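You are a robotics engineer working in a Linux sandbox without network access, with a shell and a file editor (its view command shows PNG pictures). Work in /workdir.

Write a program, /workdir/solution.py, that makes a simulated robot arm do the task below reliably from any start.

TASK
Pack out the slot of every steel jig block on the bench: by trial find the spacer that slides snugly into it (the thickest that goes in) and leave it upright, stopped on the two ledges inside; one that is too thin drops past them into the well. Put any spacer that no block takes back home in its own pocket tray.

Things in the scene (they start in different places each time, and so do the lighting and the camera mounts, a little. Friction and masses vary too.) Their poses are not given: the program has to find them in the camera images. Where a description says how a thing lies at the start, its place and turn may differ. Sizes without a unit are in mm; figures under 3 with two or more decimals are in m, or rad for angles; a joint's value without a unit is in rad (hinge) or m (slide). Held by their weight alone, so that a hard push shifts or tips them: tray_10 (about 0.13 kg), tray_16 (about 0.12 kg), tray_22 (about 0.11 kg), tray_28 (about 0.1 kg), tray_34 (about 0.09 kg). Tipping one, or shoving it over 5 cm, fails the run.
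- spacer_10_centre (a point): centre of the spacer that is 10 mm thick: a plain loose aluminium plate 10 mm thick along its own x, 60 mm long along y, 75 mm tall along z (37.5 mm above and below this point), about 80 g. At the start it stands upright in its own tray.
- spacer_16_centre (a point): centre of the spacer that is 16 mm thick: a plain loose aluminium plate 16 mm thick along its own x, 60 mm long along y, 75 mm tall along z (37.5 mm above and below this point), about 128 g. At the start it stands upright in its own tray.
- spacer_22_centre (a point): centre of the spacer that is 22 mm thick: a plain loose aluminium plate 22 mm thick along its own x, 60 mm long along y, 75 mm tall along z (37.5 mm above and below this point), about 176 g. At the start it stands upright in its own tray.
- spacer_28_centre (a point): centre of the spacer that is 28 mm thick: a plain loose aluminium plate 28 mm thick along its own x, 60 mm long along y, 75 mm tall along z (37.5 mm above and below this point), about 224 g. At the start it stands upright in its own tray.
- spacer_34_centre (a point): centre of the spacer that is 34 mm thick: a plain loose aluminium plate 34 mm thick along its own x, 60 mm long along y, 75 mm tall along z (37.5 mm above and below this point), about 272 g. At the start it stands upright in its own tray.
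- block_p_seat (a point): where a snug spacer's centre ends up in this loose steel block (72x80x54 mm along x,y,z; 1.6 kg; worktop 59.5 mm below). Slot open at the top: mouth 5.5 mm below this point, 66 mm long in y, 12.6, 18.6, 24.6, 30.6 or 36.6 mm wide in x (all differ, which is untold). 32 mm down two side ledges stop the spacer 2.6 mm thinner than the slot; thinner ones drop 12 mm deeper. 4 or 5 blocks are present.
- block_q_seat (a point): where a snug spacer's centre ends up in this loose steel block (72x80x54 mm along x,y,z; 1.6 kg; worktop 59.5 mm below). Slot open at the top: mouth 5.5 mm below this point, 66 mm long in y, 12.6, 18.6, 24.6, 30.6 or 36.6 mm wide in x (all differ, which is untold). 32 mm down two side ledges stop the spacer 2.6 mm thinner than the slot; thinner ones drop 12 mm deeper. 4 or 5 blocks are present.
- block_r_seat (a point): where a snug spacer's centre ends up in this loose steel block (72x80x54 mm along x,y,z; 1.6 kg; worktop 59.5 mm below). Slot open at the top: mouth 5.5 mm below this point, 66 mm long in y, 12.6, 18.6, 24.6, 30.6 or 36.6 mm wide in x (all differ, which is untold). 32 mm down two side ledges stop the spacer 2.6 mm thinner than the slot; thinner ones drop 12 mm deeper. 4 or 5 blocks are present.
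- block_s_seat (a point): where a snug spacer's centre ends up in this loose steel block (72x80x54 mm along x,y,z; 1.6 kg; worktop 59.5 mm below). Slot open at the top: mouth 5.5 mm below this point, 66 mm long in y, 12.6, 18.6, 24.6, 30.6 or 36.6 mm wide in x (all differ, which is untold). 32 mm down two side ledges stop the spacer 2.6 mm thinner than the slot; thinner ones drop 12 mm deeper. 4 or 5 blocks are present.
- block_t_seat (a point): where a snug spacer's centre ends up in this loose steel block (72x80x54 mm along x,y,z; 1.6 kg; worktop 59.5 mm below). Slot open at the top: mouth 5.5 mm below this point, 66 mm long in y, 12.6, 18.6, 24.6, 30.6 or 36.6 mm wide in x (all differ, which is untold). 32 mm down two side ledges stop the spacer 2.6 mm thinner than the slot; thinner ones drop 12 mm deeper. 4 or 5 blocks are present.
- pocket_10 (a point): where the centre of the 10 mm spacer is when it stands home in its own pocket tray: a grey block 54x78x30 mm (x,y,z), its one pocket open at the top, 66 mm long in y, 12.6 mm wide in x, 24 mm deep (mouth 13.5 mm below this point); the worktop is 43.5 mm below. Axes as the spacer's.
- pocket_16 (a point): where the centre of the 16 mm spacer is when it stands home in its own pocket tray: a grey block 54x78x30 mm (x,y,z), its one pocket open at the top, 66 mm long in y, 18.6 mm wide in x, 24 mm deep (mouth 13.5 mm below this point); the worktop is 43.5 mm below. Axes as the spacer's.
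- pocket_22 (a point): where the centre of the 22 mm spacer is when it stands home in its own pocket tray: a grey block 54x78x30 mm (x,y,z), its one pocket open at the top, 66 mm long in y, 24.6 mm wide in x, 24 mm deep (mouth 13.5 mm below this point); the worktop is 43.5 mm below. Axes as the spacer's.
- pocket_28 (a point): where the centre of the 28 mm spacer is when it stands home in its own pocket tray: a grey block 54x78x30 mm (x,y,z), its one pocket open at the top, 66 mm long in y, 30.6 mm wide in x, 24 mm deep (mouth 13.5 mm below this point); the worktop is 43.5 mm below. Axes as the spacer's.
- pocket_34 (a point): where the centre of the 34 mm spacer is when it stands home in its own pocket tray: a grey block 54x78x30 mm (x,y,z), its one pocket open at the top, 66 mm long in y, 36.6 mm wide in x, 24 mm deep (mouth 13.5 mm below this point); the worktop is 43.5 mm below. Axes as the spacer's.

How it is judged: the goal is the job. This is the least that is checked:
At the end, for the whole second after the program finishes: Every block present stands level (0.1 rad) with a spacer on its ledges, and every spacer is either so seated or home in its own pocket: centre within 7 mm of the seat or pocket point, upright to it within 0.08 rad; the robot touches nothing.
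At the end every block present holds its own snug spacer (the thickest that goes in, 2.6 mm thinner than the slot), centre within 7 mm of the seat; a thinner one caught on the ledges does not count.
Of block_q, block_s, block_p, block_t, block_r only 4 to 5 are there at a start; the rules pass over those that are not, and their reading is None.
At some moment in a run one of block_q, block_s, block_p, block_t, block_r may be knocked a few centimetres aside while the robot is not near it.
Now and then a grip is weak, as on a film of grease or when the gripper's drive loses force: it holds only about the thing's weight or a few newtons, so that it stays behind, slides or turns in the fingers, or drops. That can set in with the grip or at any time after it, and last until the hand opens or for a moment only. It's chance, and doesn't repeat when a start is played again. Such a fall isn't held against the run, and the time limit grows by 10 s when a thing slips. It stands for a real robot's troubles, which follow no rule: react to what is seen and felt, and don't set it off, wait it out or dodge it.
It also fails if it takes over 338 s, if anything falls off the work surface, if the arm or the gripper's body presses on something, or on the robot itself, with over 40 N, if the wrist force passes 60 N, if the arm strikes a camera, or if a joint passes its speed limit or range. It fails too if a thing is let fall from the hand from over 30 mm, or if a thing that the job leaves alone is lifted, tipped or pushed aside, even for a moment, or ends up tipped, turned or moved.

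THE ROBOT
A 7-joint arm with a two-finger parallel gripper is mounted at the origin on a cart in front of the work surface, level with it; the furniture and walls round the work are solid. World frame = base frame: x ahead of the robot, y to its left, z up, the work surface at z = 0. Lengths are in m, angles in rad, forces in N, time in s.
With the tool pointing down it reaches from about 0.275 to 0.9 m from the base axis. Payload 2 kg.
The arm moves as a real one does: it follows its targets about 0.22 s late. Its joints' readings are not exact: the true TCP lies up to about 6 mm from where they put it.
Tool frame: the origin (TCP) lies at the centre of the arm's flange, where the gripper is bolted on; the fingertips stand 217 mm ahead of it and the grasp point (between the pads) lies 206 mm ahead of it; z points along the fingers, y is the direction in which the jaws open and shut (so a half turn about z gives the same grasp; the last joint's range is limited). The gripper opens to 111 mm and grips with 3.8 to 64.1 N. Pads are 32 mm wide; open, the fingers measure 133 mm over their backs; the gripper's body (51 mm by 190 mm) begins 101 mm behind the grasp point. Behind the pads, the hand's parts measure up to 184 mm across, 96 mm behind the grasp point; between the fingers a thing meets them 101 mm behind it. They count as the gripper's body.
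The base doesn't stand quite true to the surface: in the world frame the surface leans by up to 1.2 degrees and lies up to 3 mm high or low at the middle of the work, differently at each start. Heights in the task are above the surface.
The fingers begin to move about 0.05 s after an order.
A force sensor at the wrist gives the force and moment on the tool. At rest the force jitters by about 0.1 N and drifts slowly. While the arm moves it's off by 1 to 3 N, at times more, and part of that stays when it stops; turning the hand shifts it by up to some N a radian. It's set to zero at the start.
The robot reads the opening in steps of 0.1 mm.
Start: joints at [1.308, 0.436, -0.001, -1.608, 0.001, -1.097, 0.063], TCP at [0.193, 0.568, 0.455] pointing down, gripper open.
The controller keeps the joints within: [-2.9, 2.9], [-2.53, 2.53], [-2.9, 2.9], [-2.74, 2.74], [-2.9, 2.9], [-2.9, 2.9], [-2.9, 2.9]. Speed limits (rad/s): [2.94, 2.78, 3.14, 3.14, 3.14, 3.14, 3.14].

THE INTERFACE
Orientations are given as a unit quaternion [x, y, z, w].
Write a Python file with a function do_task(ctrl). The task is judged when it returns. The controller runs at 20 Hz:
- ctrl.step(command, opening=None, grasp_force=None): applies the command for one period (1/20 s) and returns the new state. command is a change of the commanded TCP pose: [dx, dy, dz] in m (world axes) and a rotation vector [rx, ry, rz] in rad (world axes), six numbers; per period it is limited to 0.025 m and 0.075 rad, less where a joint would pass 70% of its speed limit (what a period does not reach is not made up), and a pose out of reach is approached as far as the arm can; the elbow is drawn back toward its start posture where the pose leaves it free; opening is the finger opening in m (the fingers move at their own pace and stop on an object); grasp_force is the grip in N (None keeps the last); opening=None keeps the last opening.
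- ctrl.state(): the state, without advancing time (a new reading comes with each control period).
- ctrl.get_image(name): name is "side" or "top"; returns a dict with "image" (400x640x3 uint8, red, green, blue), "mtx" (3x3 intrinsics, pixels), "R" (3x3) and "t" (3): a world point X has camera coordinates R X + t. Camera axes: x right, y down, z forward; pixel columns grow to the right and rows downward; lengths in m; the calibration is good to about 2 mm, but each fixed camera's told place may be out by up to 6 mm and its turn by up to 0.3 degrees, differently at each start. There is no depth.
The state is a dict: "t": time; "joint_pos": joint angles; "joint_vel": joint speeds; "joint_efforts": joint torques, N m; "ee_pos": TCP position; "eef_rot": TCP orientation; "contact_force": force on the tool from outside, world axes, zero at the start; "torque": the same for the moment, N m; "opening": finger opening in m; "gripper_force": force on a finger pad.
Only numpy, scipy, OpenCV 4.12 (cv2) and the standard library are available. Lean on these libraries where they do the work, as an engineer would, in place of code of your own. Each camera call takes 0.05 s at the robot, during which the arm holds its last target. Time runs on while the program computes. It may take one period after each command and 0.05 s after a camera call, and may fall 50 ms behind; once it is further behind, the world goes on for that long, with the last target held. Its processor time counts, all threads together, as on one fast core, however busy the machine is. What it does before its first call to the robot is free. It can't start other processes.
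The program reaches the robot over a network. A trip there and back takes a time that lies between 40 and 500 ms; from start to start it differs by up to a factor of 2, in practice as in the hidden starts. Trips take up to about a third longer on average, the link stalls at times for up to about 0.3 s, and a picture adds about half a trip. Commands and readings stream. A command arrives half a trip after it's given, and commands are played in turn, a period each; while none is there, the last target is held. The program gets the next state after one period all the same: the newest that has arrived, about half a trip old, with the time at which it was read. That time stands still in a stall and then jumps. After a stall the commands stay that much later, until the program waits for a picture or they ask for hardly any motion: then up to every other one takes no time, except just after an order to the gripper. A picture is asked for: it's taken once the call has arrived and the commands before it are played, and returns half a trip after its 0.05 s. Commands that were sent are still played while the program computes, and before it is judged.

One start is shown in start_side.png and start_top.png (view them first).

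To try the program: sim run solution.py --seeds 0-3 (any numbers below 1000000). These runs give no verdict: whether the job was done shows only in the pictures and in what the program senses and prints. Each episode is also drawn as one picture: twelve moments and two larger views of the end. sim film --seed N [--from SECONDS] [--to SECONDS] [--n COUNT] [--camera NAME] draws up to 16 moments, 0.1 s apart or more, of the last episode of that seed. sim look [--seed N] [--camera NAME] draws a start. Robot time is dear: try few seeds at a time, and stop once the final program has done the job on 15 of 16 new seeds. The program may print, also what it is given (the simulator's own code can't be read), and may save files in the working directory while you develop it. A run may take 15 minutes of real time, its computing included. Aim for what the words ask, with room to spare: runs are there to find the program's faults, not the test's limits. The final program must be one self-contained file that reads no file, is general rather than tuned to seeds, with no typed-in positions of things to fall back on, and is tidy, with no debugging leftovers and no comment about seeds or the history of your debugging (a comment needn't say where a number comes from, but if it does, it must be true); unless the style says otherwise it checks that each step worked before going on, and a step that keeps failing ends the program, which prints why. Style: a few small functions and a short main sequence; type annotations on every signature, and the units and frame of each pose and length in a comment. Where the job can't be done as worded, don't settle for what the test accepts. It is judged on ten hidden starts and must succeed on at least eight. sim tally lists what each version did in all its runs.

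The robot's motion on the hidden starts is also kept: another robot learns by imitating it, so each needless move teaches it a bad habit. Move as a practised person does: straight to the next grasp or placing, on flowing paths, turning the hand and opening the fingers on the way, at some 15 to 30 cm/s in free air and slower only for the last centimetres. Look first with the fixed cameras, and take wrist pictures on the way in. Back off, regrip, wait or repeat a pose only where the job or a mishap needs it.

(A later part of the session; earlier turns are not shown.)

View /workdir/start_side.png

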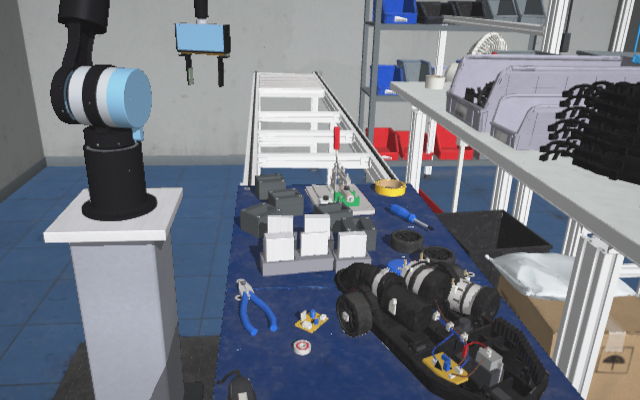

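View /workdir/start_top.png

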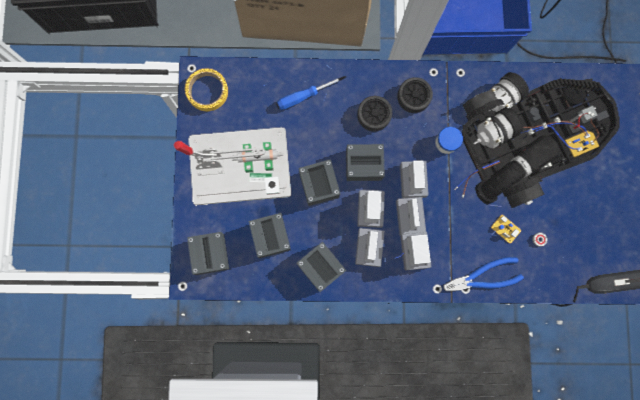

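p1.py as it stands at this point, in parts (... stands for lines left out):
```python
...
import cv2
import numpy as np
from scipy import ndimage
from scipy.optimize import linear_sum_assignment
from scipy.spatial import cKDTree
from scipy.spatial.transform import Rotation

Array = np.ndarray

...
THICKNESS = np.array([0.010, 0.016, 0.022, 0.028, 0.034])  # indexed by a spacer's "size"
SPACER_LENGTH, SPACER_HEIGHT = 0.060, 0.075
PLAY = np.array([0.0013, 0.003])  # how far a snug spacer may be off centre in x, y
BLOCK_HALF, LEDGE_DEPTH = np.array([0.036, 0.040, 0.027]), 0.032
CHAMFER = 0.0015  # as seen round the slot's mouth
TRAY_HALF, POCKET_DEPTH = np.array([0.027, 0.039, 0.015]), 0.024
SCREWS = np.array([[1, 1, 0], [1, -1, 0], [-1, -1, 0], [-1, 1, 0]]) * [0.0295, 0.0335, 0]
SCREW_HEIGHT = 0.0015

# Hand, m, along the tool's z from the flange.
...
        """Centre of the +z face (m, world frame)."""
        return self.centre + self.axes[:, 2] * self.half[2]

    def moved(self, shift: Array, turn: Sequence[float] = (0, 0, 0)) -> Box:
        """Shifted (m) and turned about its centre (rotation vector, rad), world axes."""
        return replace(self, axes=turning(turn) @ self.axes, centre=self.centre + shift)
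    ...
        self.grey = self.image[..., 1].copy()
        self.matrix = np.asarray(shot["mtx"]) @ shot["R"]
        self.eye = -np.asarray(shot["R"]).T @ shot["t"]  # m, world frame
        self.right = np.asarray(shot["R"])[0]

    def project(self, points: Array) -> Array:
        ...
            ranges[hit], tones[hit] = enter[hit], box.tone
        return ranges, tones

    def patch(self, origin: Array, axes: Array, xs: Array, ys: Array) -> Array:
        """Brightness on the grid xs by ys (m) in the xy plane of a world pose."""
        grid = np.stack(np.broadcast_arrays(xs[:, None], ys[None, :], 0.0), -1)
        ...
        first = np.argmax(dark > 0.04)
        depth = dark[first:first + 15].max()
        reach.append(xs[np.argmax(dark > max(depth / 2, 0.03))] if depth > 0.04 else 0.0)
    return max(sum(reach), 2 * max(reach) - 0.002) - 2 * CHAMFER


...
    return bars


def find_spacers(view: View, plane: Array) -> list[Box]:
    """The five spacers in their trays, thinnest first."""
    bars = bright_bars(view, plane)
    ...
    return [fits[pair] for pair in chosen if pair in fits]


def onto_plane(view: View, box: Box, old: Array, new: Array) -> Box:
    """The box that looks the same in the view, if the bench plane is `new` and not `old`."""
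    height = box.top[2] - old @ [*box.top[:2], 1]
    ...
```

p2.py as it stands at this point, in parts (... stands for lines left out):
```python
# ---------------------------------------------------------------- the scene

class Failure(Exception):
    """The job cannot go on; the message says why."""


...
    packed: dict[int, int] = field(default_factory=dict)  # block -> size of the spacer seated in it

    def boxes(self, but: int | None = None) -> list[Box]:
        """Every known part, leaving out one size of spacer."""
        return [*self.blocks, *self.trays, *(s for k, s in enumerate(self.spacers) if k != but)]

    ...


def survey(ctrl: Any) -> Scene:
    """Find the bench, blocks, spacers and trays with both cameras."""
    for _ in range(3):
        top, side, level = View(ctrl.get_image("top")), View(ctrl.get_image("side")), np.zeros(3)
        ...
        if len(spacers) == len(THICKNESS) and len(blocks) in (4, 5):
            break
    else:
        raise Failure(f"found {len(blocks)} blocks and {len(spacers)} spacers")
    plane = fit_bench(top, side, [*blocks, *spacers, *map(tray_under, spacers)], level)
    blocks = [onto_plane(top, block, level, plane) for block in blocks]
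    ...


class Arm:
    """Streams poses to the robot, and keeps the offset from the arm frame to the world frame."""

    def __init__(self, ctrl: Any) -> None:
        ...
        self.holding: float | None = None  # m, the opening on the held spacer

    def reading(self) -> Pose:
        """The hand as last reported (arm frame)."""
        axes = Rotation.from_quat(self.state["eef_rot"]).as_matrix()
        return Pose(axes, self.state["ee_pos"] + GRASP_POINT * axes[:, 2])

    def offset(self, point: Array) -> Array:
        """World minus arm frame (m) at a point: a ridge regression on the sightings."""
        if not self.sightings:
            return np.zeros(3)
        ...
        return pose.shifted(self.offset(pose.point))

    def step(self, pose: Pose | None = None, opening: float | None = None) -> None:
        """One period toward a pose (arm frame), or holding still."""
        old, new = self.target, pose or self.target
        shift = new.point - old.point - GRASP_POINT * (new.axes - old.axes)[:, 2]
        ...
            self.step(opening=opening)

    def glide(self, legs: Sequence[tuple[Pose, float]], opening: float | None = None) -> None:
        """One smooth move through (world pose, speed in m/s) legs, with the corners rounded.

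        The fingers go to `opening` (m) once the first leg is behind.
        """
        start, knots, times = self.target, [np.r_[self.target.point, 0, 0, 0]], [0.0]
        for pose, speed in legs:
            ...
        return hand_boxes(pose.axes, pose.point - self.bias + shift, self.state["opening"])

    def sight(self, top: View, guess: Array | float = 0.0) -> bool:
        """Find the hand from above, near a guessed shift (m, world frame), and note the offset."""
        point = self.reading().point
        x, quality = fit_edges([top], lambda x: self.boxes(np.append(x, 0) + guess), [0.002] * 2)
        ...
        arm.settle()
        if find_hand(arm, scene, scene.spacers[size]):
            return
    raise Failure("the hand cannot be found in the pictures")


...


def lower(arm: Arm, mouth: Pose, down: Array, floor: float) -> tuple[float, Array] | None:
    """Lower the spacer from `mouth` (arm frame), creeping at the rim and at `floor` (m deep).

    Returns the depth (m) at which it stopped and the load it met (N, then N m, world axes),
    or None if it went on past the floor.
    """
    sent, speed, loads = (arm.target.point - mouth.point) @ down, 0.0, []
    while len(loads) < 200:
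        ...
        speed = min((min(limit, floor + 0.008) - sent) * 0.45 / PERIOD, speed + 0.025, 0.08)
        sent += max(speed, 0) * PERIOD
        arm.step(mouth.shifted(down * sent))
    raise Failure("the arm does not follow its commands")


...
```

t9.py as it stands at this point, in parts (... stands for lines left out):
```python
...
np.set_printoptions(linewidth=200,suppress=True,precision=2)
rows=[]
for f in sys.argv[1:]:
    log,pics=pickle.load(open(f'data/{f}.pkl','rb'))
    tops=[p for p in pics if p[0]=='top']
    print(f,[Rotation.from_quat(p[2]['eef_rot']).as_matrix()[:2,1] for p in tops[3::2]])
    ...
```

```bash
cd /workdir; python3 - <<'E'
s=open('p1.py').read()
s=s.replace("from scipy.optimize import linear_sum_assignment","from scipy.optimize import differential_evolution, linear_sum_assignment")
s=s.replace("import Rotation\n","import Rotation, Slerp\n")
s=s.replace("BLOCK_HALF, LEDGE_DEPTH = np.array([0.036, 0.040, 0.027]), 0.032","BLOCK_HALF, LEDGE_DEPTH, WELL_DEPTH = np.array([0.036, 0.040, 0.027]), 0.032, 0.044")
s=s.replace("CHAMFER = 0.0015  # as seen round the slot's mouth","SLOT_SHADE = 0.0015  # how far beyond a slot's edge the top face looks darker").replace("2 * CHAMFER","2 * SLOT_SHADE")
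s=s.replace('''    def moved(self''','''    @property
    def highest(self) -> float:
        """World z (m) of the highest corner."""
        return self.centre[2] + np.abs(self.axes[2]) @ self.half

    def moved(self''')
s=s.replace('''    def patch(self, origin''','''    def shows_bench(self, points: Array) -> Array:
        """Whether the blue of the bench is what shows at each world point (m)."""
        pixels = np.float32(self.project(points)).reshape(1, -1, 2)
        colour = cv2.remap(self.image, pixels, None, cv2.INTER_LINEAR)[0]
        return colour[:, 2] > 1.3 * colour[:, 1] + 8

    def patch(self, origin''')
a=s.index("def find_spacers");b=s.index("def onto_plane")
s=s[:a]+'''def fit_lid(view: View, bar: Box, size: int) -> tuple[Box, float]:
    """A spacer of this size fitted to a bright bar by its top face; also the share of edges found."""
    lid = Box(bar.axes, bar.top, spacer_half(size) * [1, 1, 0.01], tone=1)
    (lid,), quality = fit_on_bench(view, [lid])
    return Box(lid.axes, bar.centre + lid.centre - bar.top, spacer_half(size), tone=1), quality


def find_spacers(view: View, plane: Array) -> list[Box]:
    """The spacers in their trays, thinnest first."""
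    bars = bright_bars(view, plane)
    scores, fits = np.zeros((len(THICKNESS), len(bars))), {}
    for size, (k, bar) in itertools.product(range(len(THICKNESS)), enumerate(bars)):
        if abs(2 * bar.half[0] - THICKNESS[size]) < 0.006:
            spacer, quality = fit_lid(view, bar, size)
            fits[size, k] = spacer
            scores[size, k] = quality + fit_on_bench(view, [spacer, tray_under(spacer)])[1]
    return [fits[pair] for pair in zip(*linear_sum_assignment(scores, maximize=True)) if pair in fits]


def seated(holder: Box, size: int, depth: float) -> Box:
    """A spacer standing `depth` m deep in a block's slot or a tray's pocket."""
    centre = holder.top + holder.axes[:, 2] * (SPACER_HEIGHT / 2 - depth)
    return Box(holder.axes, centre, spacer_half(size))


def stands_at(side: View, spacer: Box, others: Sequence[Box]) -> bool:
    """Whether the side view shows the spacer in this place, and no lower."""
    x, quality = fit_edges([side], lambda x: [spacer.moved(side.right * x[0] + UP * x[1])],
                           [0.0015, 0.005], others)
    print('stands', x * 1e3, quality)
    return quality > 0.3 and abs(x[0]) < 0.005 and -0.004 < x[1] < 0.007


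'''+s[b:]
open('p1.py','w').write(s)
E
cat > p2.py <<'E'


# ---------------------------------------------------------------- the scene

class Failure(Exception):
    """The job cannot go on; the message says why."""


@dataclass
class Scene:
    plane: Array  # the bench: z = plane . (x, y, 1), m, world frame
    first_views: tuple[View, View]  # top and side, before anything was moved
    first_boxes: list[Box]  # the parts at that time
    blocks: list[Box]
    spacers: list[Box]  # by size
    trays: list[Box]  # by size
    misfit: Array  # block by size: how badly the spacer is thought to suit the slot
    home: set[int]  # sizes standing in their own tray
    packed: dict[int, int] = field(default_factory=dict)  # size -> block it is seated in
    astray: set[int] = field(default_factory=set)  # blocks seen to have left their known place

    def boxes(self, but: int | None = None) -> list[Box]:
        """Every known part, leaving out one size of spacer."""
        return [*self.blocks, *self.trays, *(s for k, s in enumerate(self.spacers) if k != but)]

    def pairing(self) -> dict[int, int]:
        """Size -> block, for the likeliest pairing that keeps the seated spacers where they are."""
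        cost = self.misfit.copy()
        cost[list(self.packed.values()), list(self.packed)] = -100
        return {int(size): int(block) for block, size in zip(*linear_sum_assignment(cost))}

    def next_size(self) -> int | None:
        """The spacer to move next: a loose one, else the one for the leftmost empty block.

        Working from left to right keeps the arm from hiding the blocks still to come.
        """
        loose = set(range(len(THICKNESS))) - self.home - set(self.packed)
        pairs = self.pairing()
        return max(loose or set(pairs) - set(self.packed), default=None,
                   key=lambda size: azimuth(self.blocks[pairs[size]].centre) if size in pairs else -9)

    def holder(self, size: int, block: int | None) -> tuple[Box, float]:
        """A block, or the spacer's own tray for None, and how deep (m) the spacer goes in."""
        return (self.trays[size], POCKET_DEPTH) if block is None else (self.blocks[block], LEDGE_DEPTH)

    def put(self, size: int, block: int | None) -> None:
        """Note a spacer as seated in a block, or as home for None."""
        holder, depth = self.holder(size, block)
        self.spacers[size] = seated(holder, size, depth)
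        if block is None:
            self.home.add(size)
        else:
            self.packed[size] = block

    def track(self, top: View) -> None:
        """Follow blocks and trays that show in a new place; hidden ones stay as they were."""
        grid = np.array(list(itertools.product(*[np.linspace(-0.03, 0.03, 5)] * 2, [0])))
        self.astray |= {k for k, block in enumerate(self.blocks)
                        if top.shows_bench(block.top + grid @ block.axes.T).sum() > 2}
        found = find_blocks(top, self.plane)
        for k, block in matches(dict(enumerate(self.blocks)), found, 0.09):
            self.astray.discard(k)
            if has_moved(self.blocks[k], block):
                print(f"block {k} has moved")
                self.blocks[k] = block
        for size, block in self.packed.items():
            self.put(size, block)
        at_home = {size: self.spacers[size] for size in self.home}
        for size, bar in matches(at_home, bright_bars(top, self.plane), 0.045):
            if has_moved(self.spacers[size], bar):
                spacer, quality = fit_lid(top, bar, size)
                if quality > 0.65 and has_moved(self.spacers[size], spacer):
                    print(f"tray {size} has moved")
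                    self.spacers[size], self.trays[size] = spacer, tray_under(spacer)


def azimuth(point: Array) -> float:
    """Bearing (rad) of a world point from the robot's base."""
    return np.arctan2(point[1], point[0])


def matches(known: dict[int, Box], found: Sequence[Box], reach: float) -> list[tuple[int, Box]]:
    """Found boxes paired with the keys of the known ones, no further than `reach` m away."""
    gaps = np.array([[np.linalg.norm(a.centre - b.centre) for b in found] for a in known.values()])
    gaps = gaps.reshape(len(known), len(found)).clip(max=reach)
    return [(list(known)[k], found[j]) for k, j in zip(*linear_sum_assignment(gaps)) if gaps[k, j] < reach]


def has_moved(old: Box, new: Box) -> bool:
    return np.linalg.norm(new.centre - old.centre) > 0.0015 or abs(new.axes[:, 0] @ old.axes[:, 1]) > 0.03


def survey(ctrl: Any) -> Scene:
    """Find the bench, blocks, spacers and trays with both cameras."""
    for _ in range(3):
        top, side, level = View(ctrl.get_image("top")), View(ctrl.get_image("side")), np.zeros(3)
        blocks, spacers = find_blocks(top, level), find_spacers(top, level)
        if len(spacers) == len(THICKNESS) and len(blocks) in (4, 5):
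            break
    else:
        raise Failure(f"found {len(blocks)} blocks and {len(spacers)} spacers")
    plane = fit_bench(top, side, [*blocks, *spacers, *map(tray_under, spacers)], level)
    blocks = [onto_plane(top, block, level, plane) for block in blocks]
    spacers = [onto_plane(top, spacer, level, plane) for spacer in spacers]
    trays = [tray_under(spacer) for spacer in spacers]
    widths = np.array([slot_width(top, block) for block in blocks])
    print("slot widths as seen, mm:", np.round(widths * 1000, 1))
    return Scene(plane, (top, side), [*blocks, *spacers, *trays], blocks, spacers, trays,
                 misfit=(widths[:, None] - THICKNESS - 2 * PLAY[0]) ** 2, home=set(range(len(spacers))))


# ---------------------------------------------------------------- finding a spacer that has fallen

def evidence(view: View, first: View, scene: Scene, size: int) -> tuple[Array, Array]:
    """Per pixel: how much it speaks for the lost spacer (-1..1), and the range (m) to known parts."""
    corners = view.project(np.array([box.centre for box in scene.boxes()]))
    low, high = (corners.min(0) - 60).clip(0), np.minimum(corners.max(0) + 60, view.grey.shape[::-1])
    window = np.s_[int(low[1]):int(high[1]), int(low[0]):int(high[0])]
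    pixels = np.mgrid[window][::-1].reshape(2, -1).T
    colour, grey = view.image[window].reshape(-1, 3), view.grey[window].ravel()
    block, tray, spacer = 1, 2, 3
    labels = [block] * len(scene.blocks) + [tray] * len(scene.trays) + [spacer] * len(scene.spacers)
    ranges, kind = view.cast(pixels, [replace(b, tone=k) for b, k in zip(scene.boxes(size), labels)])
    uncovered = np.isfinite(view.cast(pixels, scene.first_boxes)[0])
    pale = (grey > 1.12 * np.percentile(grey[kind == block], 85)) & (np.ptp(colour, axis=1) < 0.2 * grey)
    new = np.where(kind == tray, grey > np.percentile(grey[kind == tray], 75) + 15,
                   uncovered | (grey > first.grey[window].ravel() + 18)) & (kind != spacer)
    maps = np.full((2, *view.grey.shape), -1.0)
    maps[0][window].flat, maps[1][window].flat = np.where(pale, np.where(new, 1, -0.1), -1), ranges
    maps[1][maps[1] < 0] = np.inf
    return cv2.GaussianBlur(maps[0], (0, 0), 0.6), maps[1]


def height_map(scene: Scene, size: int) -> Array:
    """World z (m) of what a spacer could rest on, per mm: x from 0 by row, y from -1 m by column."""
    x, y = np.ogrid[0:1:0.001, -1:1:0.001]
    heights = np.float32(scene.plane[0] * x + scene.plane[1] * y + scene.plane[2])
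    outline = np.array([[1, 1], [1, -1], [-1, -1], [-1, 1]])

    def paint(box: Box, half: Array, depth: float) -> None:
        corners = box.top[:2] + outline * half[:2] @ box.axes[:2, :2].T + [0, 1]
        cv2.fillConvexPoly(heights, np.int32(np.round(corners[:, ::-1] * 1000)), box.top[2] - depth)

    slots = [(scene.blocks[block], k, LEDGE_DEPTH if size == k else WELL_DEPTH)
             for k, block in scene.pairing().items()]
    for holder, k, depth in slots + [(tray, k, POCKET_DEPTH) for k, tray in enumerate(scene.trays)]:
        paint(holder, holder.half - 0.001, 0)
        paint(holder, spacer_half(k)[:2] + PLAY + 0.001, depth)
    for k in scene.home | set(scene.packed):
        paint(scene.spacers[k], scene.spacers[k].half - 0.001, 0)
    return heights


def resting_poses(x: Array, points: Array, heights: Array) -> tuple[Array, Array]:
    """World axes and centres (m) of a body of `points` let down onto the height map.

    The rows of `x` are x, y (m), three Euler angles (rad), and a lift (m) off the support.
    """
    axes = Rotation.from_euler("ZYX", x[2:5].T).as_matrix()
    offsets = points @ axes.transpose(0, 2, 1)
    cells = np.int32((offsets[..., :2] + x[:2].T[:, None] + [0, 1]) * 1000 + 0.5).clip(0, [999, 1999])
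    z = (heights[cells[..., 0], cells[..., 1]] - offsets[..., 2]).max(1)
    return axes, np.c_[x[0], x[1], z + x[5].clip(0)]


def dot_down(views: Sequence[View], spacer: Box, others: Sequence[Box]) -> Box:
    """The same spacer with its z pointing away from the end that bears the dark dot."""
    flipped, darker_above = replace(spacer, axes=spacer.axes * [1, -1, -1]), 0.0
    for view, face, (end, box) in itertools.product(views, (-1, 1), ((1, flipped), (-1, spacer))):
        spot = box.centre + box.axes @ [face * box.half[0], 0, -DOT_BELOW_CENTRE]
        reach = view.cast(view.project(spot[None]), [spacer, *others])[0][0]
        if reach > np.linalg.norm(spot - view.eye) - 0.001:
            xs = np.linspace(-0.012, 0.012, 13)
            around = view.patch(spot, box.axes[:, [1, 2, 0]], xs, xs / 2)
            darker_above += end * max(min(around[:2].mean(), around[-2:].mean()) - around[5:8].min(), 0)
    return flipped if darker_above > 20 or (darker_above > -20 and spacer.axes[2, 2] < 0) else spacer


def locate(views: Sequence[View], scene: Scene, size: int) -> Box:
    """The pose of a lost spacer: resting on something, and covering the newly pale pixels."""
    maps = [evidence(view, first, scene, size) for view, first in zip(views, scene.first_views)]
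    heights, half = height_map(scene, size), spacer_half(size)
    lattice = np.array(list(itertools.product((-1, 1), np.linspace(-1, 1, 7), np.linspace(-1, 1, 9))))
    face = list(itertools.product(np.linspace(-5 / 6, 5 / 6, 6), repeat=2))
    faces = np.array([np.insert(face, axis, 1, axis=1) for axis in range(3)]) * half

    def cost(x: Array) -> Array:
        axes, centres = resting_poses(x.reshape(6, -1), lattice * half, heights)
        total = 1500 * centres[:, 2] + 4000 * x[5].clip(0)
        for view, (score, ranges) in zip(views, maps):
            sight = np.einsum("ni,nij->nj", view.eye - centres, axes)
            distance = np.linalg.norm(sight, axis=1, keepdims=True)
            areas = 4 * half.prod() / half * np.abs(sight) * view.focal**2 / distance**3  # px
            points = centres[:, None] + faces.reshape(-1, 3) @ (axes * np.sign(sight)[:, None]).mT
            u, v = np.int32(view.project(points) + 0.5).clip(0, np.array(score.shape[::-1]) - 1).T
            seen = ranges[v, u] > np.linalg.norm(points - view.eye, axis=2).T - 0.004
            total = total - ((score[v, u] * seen).reshape(3, len(face), -1).mean(1) * areas.T).sum(0)
        return total

    rng = np.random.default_rng(0)
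    pixels = np.argwhere(cv2.blur(maps[0][0], (3, 3)) > 0.6)[:, ::-1]
    spots = views[0].on_plane(pixels, scene.plane, 0.04)
    spots = np.r_[spots[within_reach(spots)], [scene.spacers[size].centre]]
    starts = np.c_[rng.choice(spots, 6000)[:, :2] + rng.normal(0, 0.006, (6000, 2)),
                   rng.uniform(-np.pi, np.pi, (6000, 3)) * [1, 0.5, 0.5], np.zeros(6000)]
    starts[::2, 3:5] = np.round(starts[::2, 3:5] / (np.pi / 2)) * np.pi / 2
    fits = []
    for group in (starts[::2], starts[1::2]):  # lying square, and leaning
        best = group[np.argsort(cost(group.T))[:60]]
        bounds = np.c_[best.min(0), best.max(0)] + np.outer([0.02, 0.02, 0.3, 0.3, 0.3, 0.03], [-1, 1])
        fits.append(differential_evolution(cost, bounds, "randtobest1bin", maxiter=90, init=best, tol=0,
                                           recombination=0.9, polish=False, updating="deferred",
                                           vectorized=True, seed=0))
    x = min(fits, key=lambda fit: fit.fun).x
    (axes,), (centre,) = resting_poses(x[:, None], lattice * half, heights)
    rough, others = Box(axes, centre, half), scene.boxes(size)
    x, quality = fit_edges(views, lambda x: [rough.moved(x[:3], x[3:])], [0.002] * 3 + [0.05] * 3,
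                           others, search=False)
    print('locate', [f.fun for f in fits], [f.x for f in fits], x, quality)
    if quality < 0.2 or min(fit.fun for fit in fits) > 0:
        raise Failure(f"spacer {size} cannot be found")
    return dot_down(views, rough.moved(x[:3], x[3:]), others)


# ---------------------------------------------------------------- the arm

PERIOD = 0.05  # s
FAST, RISE, NEAR = 0.28, 0.2, 0.12  # m/s: across, up and down, and beside things
TURN_RATE, TILT_RATE = 1.3, 0.5  # rad/s
GRIP = 16.0  # N; light, so that a spacer that meets something slides in the pads at about twice this
TOUCH = 6.0  # N that mean the spacer or the fingers have met something
CLEAR = 0.12  # m above the bench, the least for a carried spacer or the fingertips in transit

# The arm's joint axes, and the links (m) from each joint to the next and on to the grasp point.
JOINT_AXES = np.array([[0, 0, 1], [0, 1, 0], [0, 0, 1], [0, -1, 0], [0, 0, 1], [0, -1, 0], [0, 0, 1.0]])
LINKS = np.array([[0, 0, 0.308], [0, 0.09, 0.528], [0, 0, 0], [0, -0.078, 0.422], [0, 0, 0],
                  [0, -0.05, 0.138], [0, 0, GRASP_POINT]])
JOINT_LIMITS = np.array([2.9, 2.53, 2.9, 2.74, 2.9, 2.9, 2.9])  # rad
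HALF_TURN = np.diag([-1.0, -1.0, 1.0])


@dataclass(frozen=True)
class Pose:
    axes: Array  # 3x3, tool axes as columns
    point: Array  # m, the grasp point; world frame unless said otherwise

    def shifted(self, shift: Array) -> Pose:
        return Pose(self.axes, self.point + shift)

    def turn_to(self, other: Pose) -> Array:
        """Rotation vector (rad, world axes) from this orientation to the other."""
        return Rotation.from_matrix(other.axes @ self.axes.T).as_rotvec()

    def carrying(self, held: Box) -> Box:
        """The world box of one given in tool axes about the grasp point."""
        return Box(self.axes @ held.axes, self.point + self.axes @ held.centre, held.half)


def kinematics(joints: Array) -> tuple[Pose, Array, Array]:
    """Hand pose, its Jacobian, and the joints' places (m), all in the arm frame."""
    frame, places, axes = np.eye(3), [np.zeros(3)], []
    for axis, link, angle in zip(JOINT_AXES, LINKS, joints):
        axes.append(frame @ axis)
        frame = frame @ turning(axis * angle)
        places.append(places[-1] + frame @ link)
    jacobian = np.c_[np.cross(axes, places[-1] - places[:-1]), axes].T
    return Pose(frame @ HALF_TURN, places[-1]), jacobian, np.array(places)


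def follow(joints: Array, goal: Pose, steps: int = 12) -> Array | None:
    """Joint angles (rad) after a straight move to a pose; None if it is awkward for the arm."""
    start = kinematics(joints)[0]
    turn = start.turn_to(goal)
    for share in np.linspace(0, 1, steps + 1)[1:]:
        now, jacobian, places = kinematics(joints)
        then = Pose(turning(turn * share) @ start.axes, start.point + share * (goal.point - start.point))
        change = np.linalg.pinv(jacobian) @ np.r_[then.point - now.point, now.turn_to(then)]
        joints, wrist = joints + change, places[5]
        if ((np.abs(joints) > JOINT_LIMITS - 0.25).any() or np.abs(change).max() > 0.5
                or now.axes[2, 2] > -0.5 or wrist[0] > 0.76 or np.hypot(*wrist[:2]) < 0.3):
            return None
    return joints


class Slipped(Exception):
    """The spacer is not between the fingers."""


class Arm:
    """Streams poses to the robot, and keeps the offset from the arm frame to the world frame."""

    def __init__(self, ctrl: Any, side_eye: Array) -> None:
        self.ctrl, self.state, self.side_eye = ctrl, ctrl.state(), side_eye
        self.target = self.reading()  # arm frame
        self.sightings: list[Array] = []  # m; rows of arm-frame x, y and the offset there in x, y, z
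        self.bias = np.array([0.0009, -0.0009, 0])  # m: the fingertips' usual offset beyond the body's
        self.bias_cov = np.diag([1.0, 1.0, 0.0]) * 0.0009**2
        self.holding: float | None = None  # m, the opening on the held spacer

    def reading(self) -> Pose:
        """The hand as last reported (arm frame)."""
        axes = Rotation.from_quat(self.state["eef_rot"]).as_matrix()
        return Pose(axes, self.state["ee_pos"] + GRASP_POINT * axes[:, 2])

    def offset(self, point: Array) -> Array:
        """World minus arm frame (m) at a point: a ridge regression on the sightings."""
        if not self.sightings:
            return self.bias
        middle = np.mean(self.sightings, axis=0)
        places, offsets = np.hsplit(self.sightings - middle, [2])
        slope = np.linalg.solve(places.T @ places + 0.1**2 * np.eye(2), places.T @ offsets)
        return middle[2:] + (point[:2] - middle[:2]) @ slope + self.bias

    def in_world(self, pose: Pose) -> Pose:
        return pose.shifted(self.offset(pose.point))

    def step(self, pose: Pose | None = None, opening: float | None = None) -> None:
        """One period toward a pose (arm frame), or holding still."""
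        old, new = self.target, pose or self.target
        shift = new.point - old.point - GRASP_POINT * (new.axes - old.axes)[:, 2]
        self.state, self.target = self.ctrl.step(np.r_[shift, old.turn_to(new)], opening, GRIP), new
        if self.holding is not None and self.state["opening"] < self.holding - 0.004:
            self.holding = None
            raise Slipped

    def wait(self, seconds: float, opening: float | None = None) -> None:
        for _ in range(round(seconds / PERIOD)):
            self.step(opening=opening)

    def glide(self, legs: Sequence[tuple[Pose, float]], opening: float | None = None) -> None:
        """One smooth move through (world pose, speed in m/s) legs, with the corners rounded.

        The fingers go to `opening` (m) once the first leg is behind.
        """
        knots, times = [self.target], [0.0]
        for pose, speed in legs:
            knots.append(pose.shifted(-self.offset(pose.point)))
            shift, turn = knots[-1].point - knots[-2].point, knots[-2].turn_to(pose)
            times.append(times[-1] + max(np.linalg.norm(shift) / speed, np.linalg.norm(turn) / TURN_RATE,
                                         np.linalg.norm(turn[:2]) / TILT_RATE, 1e-3))
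        window = np.hanning(11 if times[-1] > 0.4 else 6)[1:-1]
        ticks = (np.arange(2 - len(window), times[-1] / PERIOD + len(window)) * PERIOD).clip(0, times[-1])
        turns = Slerp(times, Rotation.from_matrix([knot.axes for knot in knots]))(ticks)
        points = np.transpose([np.interp(ticks, times, c) for c in np.transpose([k.point for k in knots])])
        for k in range(len(ticks) - len(window) + 1):
            span = slice(k, k + len(window))
            pose = Pose(turns[span].mean(window).as_matrix(), np.average(points[span], 0, window))
            self.step(pose, opening if ticks[k + len(window) // 2] >= times[1] else None)

    def settle(self, within: float = 0.002) -> None:
        """Wait until the reading is `within` m of the target; make up any motion that fell short."""
        goal = self.in_world(self.target)
        for _ in range(3):
            for _ in range(40):
                if np.linalg.norm(self.reading().point - self.target.point) < within:
                    return
                self.step()
            self.target = self.reading()
            self.glide([(goal, NEAR)])
        raise Failure("the arm does not get where it is sent")

    def creep(self, direction: Array, distance: float) -> None:
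        """Feel forward by up to `distance` m along a world direction, and ease off on a touch."""
        start, force = self.target, self.state["contact_force"]
        for _ in range(160):
            gone = (self.reading().point - start.point) @ direction
            if (force - self.state["contact_force"]) @ direction > TOUCH:
                self.step(start.shifted(direction * gone))
                return
            if gone > distance - 0.001:
                return
            self.step(start.shifted(direction * min(max(gone, 0) + 0.0018, distance)))

    def look(self, name: str) -> View:
        view = View(self.ctrl.get_image(name))
        if name == "side":
            view.eye = self.side_eye
        self.state = self.ctrl.state()
        return view

    def boxes(self, shift: Array | float = 0.0) -> list[Box]:
        """The hand where the pictures should show it, plus a shift (m, world frame)."""
        pose = self.in_world(self.reading())
        return hand_boxes(pose.axes, pose.point - self.bias + shift, self.state["opening"])

    def sight(self, top: View, guess: Array | float = 0.0) -> bool:
        """Find the hand from above, near a guessed shift (m, world frame), and note the offset."""
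        point = self.reading().point
        x, quality = fit_edges([top], lambda x: self.boxes(np.append(x, 0) + guess), [0.002] * 2)
        good = quality > 0.15 and np.linalg.norm(x) < 0.004
        offset = self.offset(point) - self.bias + guess + np.append(x, 0)
        print('sight', point, offset * 1e3, x * 1e3, quality)
        if good:
            self.sightings.append(np.r_[point[:2], offset])
        return good

    def learn(self, direction: Array, excess: float) -> None:
        """Kalman step: touch put the fingertips `excess` m further along a world direction."""
        spread = self.bias_cov @ direction
        gain = spread / (direction @ spread + 0.001**2)
        self.bias, self.bias_cov = self.bias + gain * excess, self.bias_cov - np.outer(gain, spread)

    def easiest(self, poses: Sequence[Pose]) -> Pose:
        """Of poses that serve equally, the one with the least turn and the least twisted wrist."""
        def cost(pose: Pose) -> float:
            joints = follow(self.state["joint_pos"], pose)
            turn = np.linalg.norm(self.target.turn_to(pose))
            return turn + (10 if joints is None else 0.2 * abs(joints[6]))
        return min(poses, key=cost)


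def over_the_top(arm: Arm, scene: Scene, goal: Pose, hang: float) -> list[tuple[Pose, float]]:
    """Legs out, across and in to a world pose, for a load reaching `hang` m below the grasp point.

    The hand turns all the way between being clear of the start and closing in on the goal.
    """
    here = arm.in_world(arm.target)
    level = max(scene.plane @ [*goal.point[:2], 1] + CLEAR, *(b.highest + 0.025 for b in scene.boxes()))
    back_out, back_in = (UP if arm.holding else -pose.axes[:, 2] for pose in (here, goal))
    first = here.point + back_out * np.clip(level + hang - here.point[2], 0, 0.045)
    last = goal.point + back_in * np.clip(level + hang - goal.point[2], 0, 0.045)
    points = [first, *(np.r_[p[:2], max(p[2], level + hang)] for p in (first, last)), last]
    way = np.linalg.norm(np.diff(points, axis=0), axis=1).cumsum() + 1e-6
    legs = [(Pose(turning(here.turn_to(goal) * share) @ here.axes, point), speed)
            for share, point, speed in zip([0, *way / way[-1]], points, (RISE, RISE, FAST, RISE))]
    return legs + [(goal.shifted((last - goal.point) * 0.4), RISE), (goal, NEAR)]


def calibrate(arm: Arm, scene: Scene) -> None:
    """On the way to the first spacer, stop beside its block for the cameras to find the hand."""
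    size, start = scene.next_size(), arm.target
    way = scene.spacers[size].top - start.point
    share = (scene.blocks[scene.pairing()[size]].top - start.point)[:2] @ way[:2] / (way[:2] @ way[:2])
    for attempt in range(3):
        point = start.point + way * min(share + 0.08 * attempt, 1)
        point[2] = scene.plane @ [*point[:2], 1] + CLEAR + 0.025
        arm.glide([(Pose(start.axes, point), FAST)])
        arm.settle(0.004)
        side = arm.look("side")
        seen_from_side, top = arm.boxes(), arm.look("top")
        shift = np.append(fit_edges([top], lambda x: arm.boxes([*x, 0]), [0.007] * 2)[0], 0)
        x, quality = fit_edges([side], lambda x: [box.moved(shift + [x[0], 0, x[1]]) for box in seen_from_side],
                               [0.003, 0.007])
        if quality > 0.3 and arm.sight(top, shift + x[1] * UP):
            scene.track(top)
            return
    raise Failure("the hand cannot be found in the pictures")


def look_from_aside(arm: Arm, scene: Scene, bearing: float) -> tuple[View, View]:
    """Take both pictures with the arm well left of a bearing (rad), its jaws facing the side camera."""
    point = turning([0, 0, bearing + 0.45]) @ [0.44, 0, 0.2]
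    axes = np.diag([1.0, -1.0, -1.0])
    goal = arm.easiest([Pose(axes, point), Pose(axes @ HALF_TURN, point)])
    arm.glide(over_the_top(arm, scene, goal, 0.065))
    arm.settle(0.004)
    top, side = arm.look("top"), arm.look("side")
    scene.track(top)
    return top, side


# ---------------------------------------------------------------- picking

SPARE = 0.026  # m by which the fingers open wider than what they are to take


def hand_points(width: float, spare: float) -> Array:
    """Points (m, tool axes about the grasp point) all over the hand as it closes on `width`."""
    across = np.outer([-1, 1], [width / 2, (width + spare) / 2 + 0.011]).ravel()
    tip = FINGERTIP - GRASP_POINT
    fingers = itertools.product((-0.016, 0, 0.016), across, np.linspace(tip, -0.09, 8))
    body = itertools.product((-0.026, 0.026), np.linspace(-0.095, 0.095, 9), (-0.098, -0.15))
    return np.array([*fingers, *body])


def clearance(scene: Scene, size: int, points: Array) -> Array:
    """Least distance (m) from each set of world points to the bench and the other parts."""
    gaps = points[..., 2] - points[..., :2] @ scene.plane[:2] - scene.plane[2]
    for box in scene.boxes(size):
        gaps = np.minimum(gaps, box.distance(points))
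    return gaps.min(-1)


def grasp_from_above(arm: Arm, scene: Scene, size: int) -> Pose:
    """The world pose that takes an upright spacer by its faces, as deep as the neighbours allow."""
    spacer = scene.spacers[size]
    axes = spacer.axes @ np.array([[0, 1, 0], [1, 0, 0], [0, 0, -1.0]])
    hand = hand_points(THICKNESS[size], SPARE) @ axes.T
    for bite in (0.019, 0.015, 0.011, 0.007):  # m below the spacer's top
        point = spacer.top - bite * spacer.axes[:, 2]
        if clearance(scene, size, point + hand) > 0.004:
            break
    return arm.easiest([Pose(axes, point), Pose(axes @ HALF_TURN, point)])


def in_hand(grasp: Pose, spacer: Box) -> Box:
    """A world spacer in tool axes about the grasp point, once the jaws have centred it."""
    return Box(grasp.axes.T @ spacer.axes, (spacer.centre - grasp.point) @ grasp.axes * [1, 0, 1], spacer.half)


def grip(arm: Arm, scene: Scene, size: int, grasp: Pose) -> Box:
    """Close on a spacer, again if the grip feels weak; returns it as `in_hand` does."""
    spacer = scene.spacers[size]
    width = 2 * np.abs(grasp.axes[:, 1] @ spacer.axes) @ spacer.half
    scene.home.discard(size)
    arm.wait(0.2, opening=0.0)
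    top = arm.look("top")
    if grasp.axes[2, 2] < -0.99:
        arm.sight(top)
    scene.track(top)
    for _ in range(3):
        for _ in range(24):
            if abs(arm.state["opening"] - width) < 0.003 and arm.state["gripper_force"] > 0.85 * GRIP:
                arm.holding = arm.state["opening"]
                return in_hand(Pose(grasp.axes, arm.in_world(arm.reading()).point), spacer)
            arm.step()
        if abs(arm.state["opening"] - width) > 0.003:
            break
        print("weak grip; gripping again")
        arm.wait(0.3, opening=width + 0.014)
        arm.step(opening=0.0)
    raise Slipped


def pick_upright(arm: Arm, scene: Scene, size: int) -> Box:
    """Take a spacer from its tray; returns it as `in_hand` does."""
    grasp = grasp_from_above(arm, scene, size)
    arm.glide(over_the_top(arm, scene, grasp, FINGERTIP - GRASP_POINT), THICKNESS[size] + SPARE)
    arm.wait(0.15)
    return grip(arm, scene, size, grasp)


def release(arm: Arm, scene: Scene) -> None:
    """Let go, and use the moment for a look at the hand and the parts."""
    opening, arm.holding = arm.holding + 0.016, None
    arm.wait(0.25, opening)
    top = arm.look("top")
    if arm.target.axes[2, 2] < -0.99:
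        arm.sight(top)
    scene.track(top)


# ---------------------------------------------------------------- trying a spacer in a slot

DOUBT = 0.0025  # m, how well the heights of rim and ledges are known
LEAD = 0.004  # m the command may run ahead of the reading where a touch is expected
MISSES = np.stack(np.meshgrid(*[np.linspace(-0.009, 0.009, 61)] * 2), -1)  # m, slot axes
TAPS = 9  # rim touches after which a spacer counts as too thick


@dataclass
class Search:
    """What the rim has told so far about how far the spacer is off its slot."""
    belief: Array  # over MISSES, for the first aim
    taps: int = 0

    @staticmethod
    def fresh() -> Search:
        return Search((1 + ((MISSES / [0.0012, 0.0018]) ** 2).sum(-1) / 4) ** -3)

    def aim(self) -> Array:
        """The shift (m, slot axes) most likely to let the spacer in."""
        chance = ndimage.gaussian_filter(self.belief, PLAY[::-1] / 0.0004)
        return -MISSES.reshape(-1, 2)[chance.argmax()]

    def touched(self, contact: Array, half: Array) -> None:
        """The rim pushed back at `contact` (m, slot axes, from the middle of the spacer's foot)."""
        misses = MISSES + self.aim()
        inboard = (half[:2] - np.sign(misses) * contact).clip(0)
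        agrees = np.exp(-0.5 * (inboard / [0.005, 0.01]) ** 2) + 0.05
        self.belief = self.belief * (((np.abs(misses) > PLAY) * agrees).max(-1) + 0.002)
        self.taps += 1


def holding_at(held: Box, spacer: Box) -> list[Pose]:
    """The two world poses that put the held spacer where the world box `spacer` is."""
    turns = (spacer.axes @ held.axes.T, spacer.axes @ HALF_TURN @ held.axes.T)
    return [Pose(axes, spacer.centre - axes @ held.centre) for axes in turns]


def lower(arm: Arm, mouth: Pose, down: Array, floor: float, deepest: float) -> tuple[float, Array] | None:
    """Lower the spacer from `mouth` (arm frame), creeping at the rim and at `floor` (m deep).

    Returns the depth (m) at which it stopped and the load it met (N, then N m, world axes),
    or None if it got to `deepest` (m) unhindered.
    """
    sent, speed, loads = (arm.target.point - mouth.point) @ down, 0.0, []
    while len(loads) < 240:
        depth = (arm.reading().point - mouth.point) @ down
        loads.append(np.r_[arm.state["contact_force"], arm.state["torque"]])
        if -loads[-1][:3] @ down > TOUCH:
            arm.wait(0.1)
            load = np.r_[arm.state["contact_force"], arm.state["torque"]] + loads[-1]
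            return depth, load / 2 - np.median(loads[-12:-2] or [np.zeros(6)], axis=0)
        if depth > deepest - 0.0015:
            return None
        limit = LEAD + max(depth, -DOUBT if depth < DOUBT else floor - 0.0015)
        speed = min((min(limit, deepest) - sent) * 0.45 / PERIOD, speed + 0.025, 0.08)
        sent += max(speed, 0) * PERIOD
        arm.step(mouth.shifted(down * sent))
    raise Failure("the arm does not follow its commands")


def contact_point(load: Array, pose: Pose, holder: Box, held: Box) -> Array:
    """Where (m, slot axes, from the middle of the spacer's foot) a wrist load acts on that foot."""
    force, moment = load[:3] @ holder.axes, load[3:] @ holder.axes
    foot = pose.axes @ (held.centre + GRASP_POINT * UP) @ holder.axes - held.half[2] * UP
    moment = moment - np.cross(foot, force)
    return np.array([-moment[1], moment[0]]) / max(force[2], 1.0)


def feel_in(arm: Arm, scene: Scene, size: int, held: Box, block: int | None, search: Search) -> str:
    """Carry the spacer to a block (its tray for None) and lower it in, shifting it after a rim touch.

    Returns "seated", "refused" (the rim again), "sank" (nothing at the floor) or "caught" (elsewhere).
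    """
    holder, floor = scene.holder(size, block)
    mouth, down = arm.easiest(holding_at(held, seated(holder, size, 0.0))), -holder.axes[:, 2]
    fingers = mouth.point + hand_points(THICKNESS[size], 0) @ mouth.axes.T
    deepest = min(floor + 0.009, ((holder.top - fingers) @ down).min() - 0.004)
    for tap in range(TAPS - search.taps if search.taps else 2):
        aim = search.aim()
        pose = mouth.shifted(holder.axes[:, :2] @ aim)
        if tap == 0:
            arm.glide(over_the_top(arm, scene, pose.shifted(-down * DOUBT), (pose.point - holder.top)[2]))
        else:
            raised = arm.in_world(arm.target).shifted(-down * (LEAD + DOUBT))
            arm.glide([(raised, 0.04), (pose.shifted(-down * DOUBT), 0.03)])
            arm.settle(DOUBT)
            for _ in range(30):
                if -arm.state["contact_force"] @ down < 2.0:
                    break
                arm.step()
        stop = lower(arm, pose.shifted(-arm.offset(pose.point)), down, floor, deepest)
        print('lower', aim * 1e3, stop, arm.state['t'])
        if stop is None:
            return "sank"
        depth, load = stop
        if abs(depth - floor) < 0.0045:
            if block is not None and abs(aim[0]) < 0.003:
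                arm.learn(holder.axes[:, 0], -aim[0])
            return "seated"
        if abs(depth) > 0.007:
            return "caught"
        print('contact', contact_point(load, pose, holder, held) * 1e3)
        search.touched(contact_point(load, pose, holder, held), held.half)
    return "refused"


def refit_held(arm: Arm, side: View, held: Box) -> Box:
    """The held spacer as the side view shows it between the fingers, if it has slid or turned."""
    x = fit_edges([side], lambda x: arm.boxes(side.right * x[0] + UP * x[1]), [0.002] * 2)[0]
    shift = side.right * x[0] + UP * x[1]
    hand, fits = arm.in_world(arm.reading()).shifted(shift - arm.bias), []

    def slid(x: Array) -> Box:
        swing = turning([0, x[2], 0])
        return Box(swing @ held.axes, swing @ (held.centre + [x[0], 0, x[1]]), held.half)

    for start in itertools.product([0], (0, 0.018), np.linspace(-0.4, 0.4, 7)):
        x, quality = fit_edges([side], lambda x: [hand.carrying(slid(x + start))], [0.003, 0.005, 0.06],
                               arm.boxes(shift))
        fits.append((quality, x + start))
    quality, x = max(fits, key=lambda fit: fit[0])
    print('refit', x, quality)
    return slid(x) if quality > 0.3 and (np.abs(x) > [0.002, 0.003, 0.04]).any() else held


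def deliver(arm: Arm, scene: Scene, size: int, held: Box) -> None:
    """Try the held spacer in its likeliest block until one takes it; else put it back home."""
    search = Search.fresh()
    for _ in range(8):
        block, outcome = scene.pairing().get(size), "astray"
        holder, floor = scene.holder(size, block)
        if block not in scene.astray:
            outcome = feel_in(arm, scene, size, held, block, search)
        if outcome in ("sank", "caught"):  # also what a spacer that slides in the fingers feels like
            side = arm.look("side")
            if stands_at(side, seated(holder, size, floor), scene.boxes(size) + arm.boxes()):
                outcome = "seated"
        print(f"spacer {size}, {'home' if block is None else f'block {block}'}: {outcome}")
        if outcome == "seated":
            scene.put(size, block)
            release(arm, scene)
            return
        was, held = held, refit_held(arm, look_from_aside(arm, scene, azimuth(holder.centre))[1], held)
        scene.astray.discard(block)
        if held is not was or scene.holder(size, block)[0] is not holder:
            search = Search.fresh()
        elif outcome == "sank" or search.taps >= TAPS:
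            search = Search.fresh()
            if block is not None:  # too thin or too thick, and so are all beyond it
                scene.misfit[block, slice(size + 1) if outcome == "sank" else slice(size, None)] += 1
    raise Failure(f"spacer {size} will not go in anywhere")


# ---------------------------------------------------------------- getting a loose spacer back

STEEPEST = np.cos(np.radians(52))  # of the hand's tilt from straight down


def loose_grasps(scene: Scene, size: int) -> list[tuple[float, Pose, Array | None]]:
    """Clear grasps of a spacer lying anyhow, best first: merit, world pose, and what comes next.

    That is None if it can go straight into a slot, else its own direction to set it down upward.
    """
    spacer, rng, grasps = scene.spacers[size], np.random.default_rng(0), []
    pad = np.array(list(itertools.product(np.linspace(-0.015, 0.015, 11), [0], np.linspace(-0.02, 0.01, 11))))
    ways_up = [(None, 9.0), (UP, 6.0), *((s * np.eye(3)[k], 3.0 - k) for k in (0, 1) for s in (1, -1)), (-UP, 0.0)]
    for jaw, width in zip(spacer.axes.T, 2 * spacer.half):
        if abs(jaw[2]) > 0.75:
            continue
        plumb = np.cross(jaw, np.cross(jaw, UP))
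        aheads = Rotation.from_rotvec(np.outer(rng.uniform(-0.95, 0.95, 900), jaw)).apply(plumb)
        aheads /= np.linalg.norm(plumb)
        axes = np.stack([np.cross(jaw, aheads), np.tile(jaw, (900, 1)), aheads], axis=2)
        offsets = rng.uniform(-1, 1, (900, 3)) * (spacer.half + 0.004) @ spacer.axes.T
        points = spacer.centre + offsets - np.outer(offsets @ jaw, jaw)
        hands = points[:, None] + hand_points(width, 0.018) @ axes.mT
        gaps = clearance(scene, size, hands)
        areas = (spacer.distance(points[:, None] + pad @ axes.mT) < 0).mean(1)
        for k in np.flatnonzero((gaps > 0.0015) & (areas > 0.05) & (-aheads[:, 2] > STEEPEST)):
            low = hands[k][hands[k][:, 2] < spacer.highest + 0.03] * [1, 1, 0]
            unknown = ~scene.first_views[0].shows_bench(low) & np.all(
                [box.distance(low + box.centre * UP) > 0.02 for box in scene.first_boxes], axis=0)
            merit = (3 * min(areas[k], 0.35) + 200 * min(gaps[k], 0.006) - 2 * unknown.mean()
                     - 15 * abs((points[k] - spacer.centre) @ axes[k][:, 0]))
            for up, worth in ways_up:
                own = UP if up is None else up
                upright = -aheads[k] @ spacer.axes @ own
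                above = ((hands[k] - spacer.centre) @ spacer.axes @ own).min() + np.abs(own) @ spacer.half
                if (upright > 0.95 and above > 0.042) if up is None else (upright > STEEPEST and above > 0.002):
                    grasps.append((merit + worth + 2 * min(upright, -aheads[k, 2]), Pose(axes[k], points[k]), up))
                    break
    return sorted(grasps, key=lambda grasp: -grasp[0])


def landing(scene: Scene, size: int, held: Box, up: Array, joints: Array) -> Pose | None:
    """A world pose that sets the held spacer across an empty block's slot, its direction `up` upward."""
    square = Rotation.align_vectors([UP], [up])[0].as_matrix()
    options = []
    for k, yaw in itertools.product(set(range(len(scene.blocks))) - set(scene.packed.values()), range(12)):
        block = scene.blocks[k]
        turn = turning([0, 0, yaw * np.pi / 6]) @ square
        spacer = Box(block.axes @ turn, block.top + block.axes[:, 2] * (np.abs(up) @ held.half), held.half)
        pose = holding_at(held, spacer)[0]
        width = 2 * np.abs(held.axes[1]) @ held.half
        hand = pose.point + 0.005 * UP + hand_points(width, 0.016) @ pose.axes.T
        if np.abs(turn[0]) @ held.half > 0.028 and clearance(scene, size, hand) > 0.005:
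            sideways = abs(spacer.axes[1, 2])  # a lying spacer is easiest to stand up from the side
            options.append((np.linalg.norm(block.top - scene.spacers[size].centre) - 0.5 * sideways, pose))
    for _, pose in sorted(options, key=lambda option: option[0]):
        if follow(joints, pose.shifted(0.06 * UP), 24) is not None:
            return pose
    return None


def plan_regrasp(arm: Arm, scene: Scene, size: int) -> tuple[Pose, Pose | None]:
    """World poses to take a loose spacer and, unless it can go straight into a slot, to set it down."""
    tried: list[Pose] = []
    for _, grasp, up in loose_grasps(scene, size):
        if any(np.linalg.norm(grasp.turn_to(other)) < 0.1 for other in tried):
            continue
        tried.append(grasp)
        turned = Pose(grasp.axes @ HALF_TURN, grasp.point)
        for pose in sorted((grasp, turned), key=lambda pose: np.linalg.norm(arm.target.turn_to(pose))):
            joints = follow(arm.state["joint_pos"], pose, 24)
            if joints is None:
                continue
            place = None if up is None else landing(scene, size, in_hand(pose, scene.spacers[size]), up, joints)
            if up is None or place is not None:
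                print('plan', pose, up, place)
                return pose, place
    raise Failure(f"spacer {size} lies where the hand cannot take it")


def find_again(arm: Arm, scene: Scene, size: int) -> None:
    """Move out of the cameras' way and find a spacer that is not in the hand."""
    views = look_from_aside(arm, scene, max(azimuth(block.centre) for block in scene.blocks))
    spacer = scene.spacers[size] = locate(views, scene, size)
    for block in {None, scene.pairing().get(size)}:
        holder, floor = scene.holder(size, block)
        seat = seated(holder, size, floor)
        if np.linalg.norm(spacer.centre - seat.centre) < 0.005 and spacer.axes[:, 2] @ seat.axes[:, 2] > 0.997:
            scene.put(size, block)
            scene.spacers[size] = spacer


def pick_loose(arm: Arm, scene: Scene, size: int) -> Box | None:
    """Take a spacer from where it fell; returns it as `in_hand` does.

    One that cannot go into a slot from this grasp is turned and set down on an empty block,
    to be taken again; then None is returned.
    """
    grasp, place = plan_regrasp(arm, scene, size)
    spacer, ahead = scene.spacers[size], grasp.axes[:, 2]
    width = 2 * np.abs(grasp.axes[:, 1] @ spacer.axes) @ spacer.half
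    arm.glide(over_the_top(arm, scene, grasp.shifted(-ahead * 0.045), 0.03), width + 0.018)
    arm.settle()
    arm.glide([(grasp.shifted(-ahead * 0.006), 0.04)])
    arm.settle()
    arm.creep(ahead, 0.006)
    held = grip(arm, scene, size, grasp)
    if place is None:
        return held
    arm.glide(over_the_top(arm, scene, place.shifted(UP * 0.02), 0.06))
    arm.settle()
    arm.glide([(place.shifted(UP * 0.004), 0.04)])
    arm.settle()
    arm.creep(-UP, 0.014)
    scene.spacers[size] = place.carrying(held)
    release(arm, scene)
    find_again(arm, scene, size)
    return None


def after_slip(arm: Arm, scene: Scene, size: int) -> None:
    """Find the spacer that got away: most often it has simply stayed in its tray."""
    print(f"spacer {size} slipped", arm.state['t'])
    arm.step(opening=arm.state["opening"] + 0.012 if arm.state["opening"] > 0.004 else THICKNESS[size] + SPARE)
    home = seated(scene.trays[size], size, POCKET_DEPTH)
    if stands_at(arm.look("side"), home, scene.boxes(size) + arm.boxes()):
        scene.put(size, None)
    else:
        find_again(arm, scene, size)


# ---------------------------------------------------------------- the job

def all_in_place(arm: Arm, scene: Scene) -> bool:
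    """Lift the hand clear and check every spacer in the pictures; one out of place is found again."""
    here = arm.in_world(arm.target)
    arm.glide([(here.shifted(UP * max(0.17 - here.point[2], 0)), RISE)])
    scene.track(arm.look("top"))
    side = arm.look("side")
    for size, spacer in enumerate(scene.spacers):
        if not stands_at(side, spacer, scene.boxes(size) + arm.boxes()):
            print('DOUBT', size)
    return True


def do_task(ctrl: Any) -> None:
    try:
        scene = survey(ctrl)
        arm = Arm(ctrl, scene.first_views[1].eye)
        calibrate(arm, scene)
        for _ in range(20):
            size = scene.next_size()
            if size is None:
                if all_in_place(arm, scene):
                    print("every block is packed")
                    return
                continue
            try:
                held = (pick_upright if size in scene.home else pick_loose)(arm, scene, size)
                if held is not None:
                    deliver(arm, scene, size, held)
            except Slipped:
                after_slip(arm, scene, size)
        raise Failure("too many tries")
    except Failure as failure:
        print("stopped:", failure)
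E
sed -i 's/^SCREW_HEIGHT = 0.0015/SCREW_HEIGHT = 0.0015\nDOT_BELOW_CENTRE = 0.021  # the dark dot on a spacer'"'"'s face/; s/^        self.right = np.asarray(shot\["R"\])\[0\]/        self.right, self.focal = np.asarray(shot["R"])[0], shot["mtx"][0][0]/' p1.py
python3 -c "import numpy,scipy;print(numpy.__version__,scipy.__version__)"
cat p1.py p2.py > lib.py; cat > t10.py <<'E'
from lib import *
import pickle,sys,time
np.set_printoptions(linewidth=200,suppress=True,precision=3)
class C:
    def __init__(s,p): s.p=list(p)
    def get_image(s,n): return s.p.pop(0)[1]
if __name__=='__main__':
  for f,lost in [('r24695',0),('r24677',1),('r24574',3)]:
    log,pics=pickle.load(open(f'data/{f}.pkl','rb')); sc=survey(C(pics))
    top,side=View(pics[-2][1]),View(pics[-1][1]); side.eye=sc.first_views[1].eye
    for size,b in sc.pairing().items():
        if size!=lost and not (f=='r24695' and size==3): sc.home.discard(size); sc.put(size,b)
    t=time.process_time(); sc.track(top); print('track',time.process_time()-t,sc.astray)
    for size in range(5):
        print(size,'true:',end=' ');stands_at(side,sc.spacers[size],sc.boxes(size))
        print('   8 high:',end=' ');stands_at(side,sc.spacers[size].moved(UP*.008),sc.boxes(size))
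        if size in sc.packed: print('   empty tray:',end=' ');stands_at(side,seated(sc.trays[size],size,.024),sc.boxes(size))
    sc.home.discard(lost)
    t=time.process_time(); b=locate((top,side),sc,lost); print(time.process_time()-t,b.centre-sc.spacers[lost].centre,b.axes.T@sc.spacers[lost].axes)
E
OMP_NUM_THREADS=1 python3 t10.py
```

```text
2.3.5 1.16.1
slot widths as seen, mm: [12.4 29.8 36.2 18.  25.4]
track 0.065782954 set()
0 true: stands [-0.708 -0.309] 0.7469233418876091
   8 high: stands [-0.662 -8.164] 0.6685122074835085
1 true: stands [ 0.012 -0.921] 0.7890398810270529
   8 high: stands [ 0.316 -8.854] 0.7022617115379475
   empty tray: stands [0.523 6.165] 0.20054947382101848
2 true: stands [-0.217 -0.812] 0.7537930662523906
   8 high: stands [-0.358 -8.708] 0.6571698039365109
   empty tray: stands [-0.931 -1.816] 0.1891743923954063
3 true: stands [ 0.006 -0.313] 0.7487432056758099
   8 high: stands [ 0.013 -8.222] 0.6637108026256795
4 true: stands [ 0.916 -0.761] 0.8623158196783628
   8 high: stands [ 0.784 -8.618] 0.7930748654649756
   empty tray: stands [0.982 7.107] 0.32215047326411145
Traceback (most recent call last):
TypeError: locate.<locals>.cost() takes 1 positional argument but 15 were given

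The above exception was the direct cause of the following exception:

Traceback (most recent call last):
TypeError: The map-like callable must be of the form f(func, iterable)

The above exception was the direct cause of the following exception:

Traceback (most recent call last):
  File "/workdir/t10.py", line 19, in <module>
    t=time.process_time(); b=locate((top,side),sc,lost); print(time.process_time()-t,b.centre-sc.spacers[lost].centre,b.axes.T@sc.spacers[lost].axes)
                             ~~~~~~^^^^^^^^^^^^^^^^^^^^
  File "/workdir/lib.py", line 586, in locate
    fits.append(differential_evolution(cost, bounds, "randtobest1bin", maxiter=90, init=best, tol=0,
                ~~~~~~~~~~~~~~~~~~~~~~^^^^^^^^^^^^^^^^^^^^^^^^^^^^^^^^^^^^^^^^^^^^^^^^^^^^^^^^^^^^^^
RuntimeError: The map-like callable must be of the form f(func, iterable), returning a sequence of numbers the same length as 'iterable'
```

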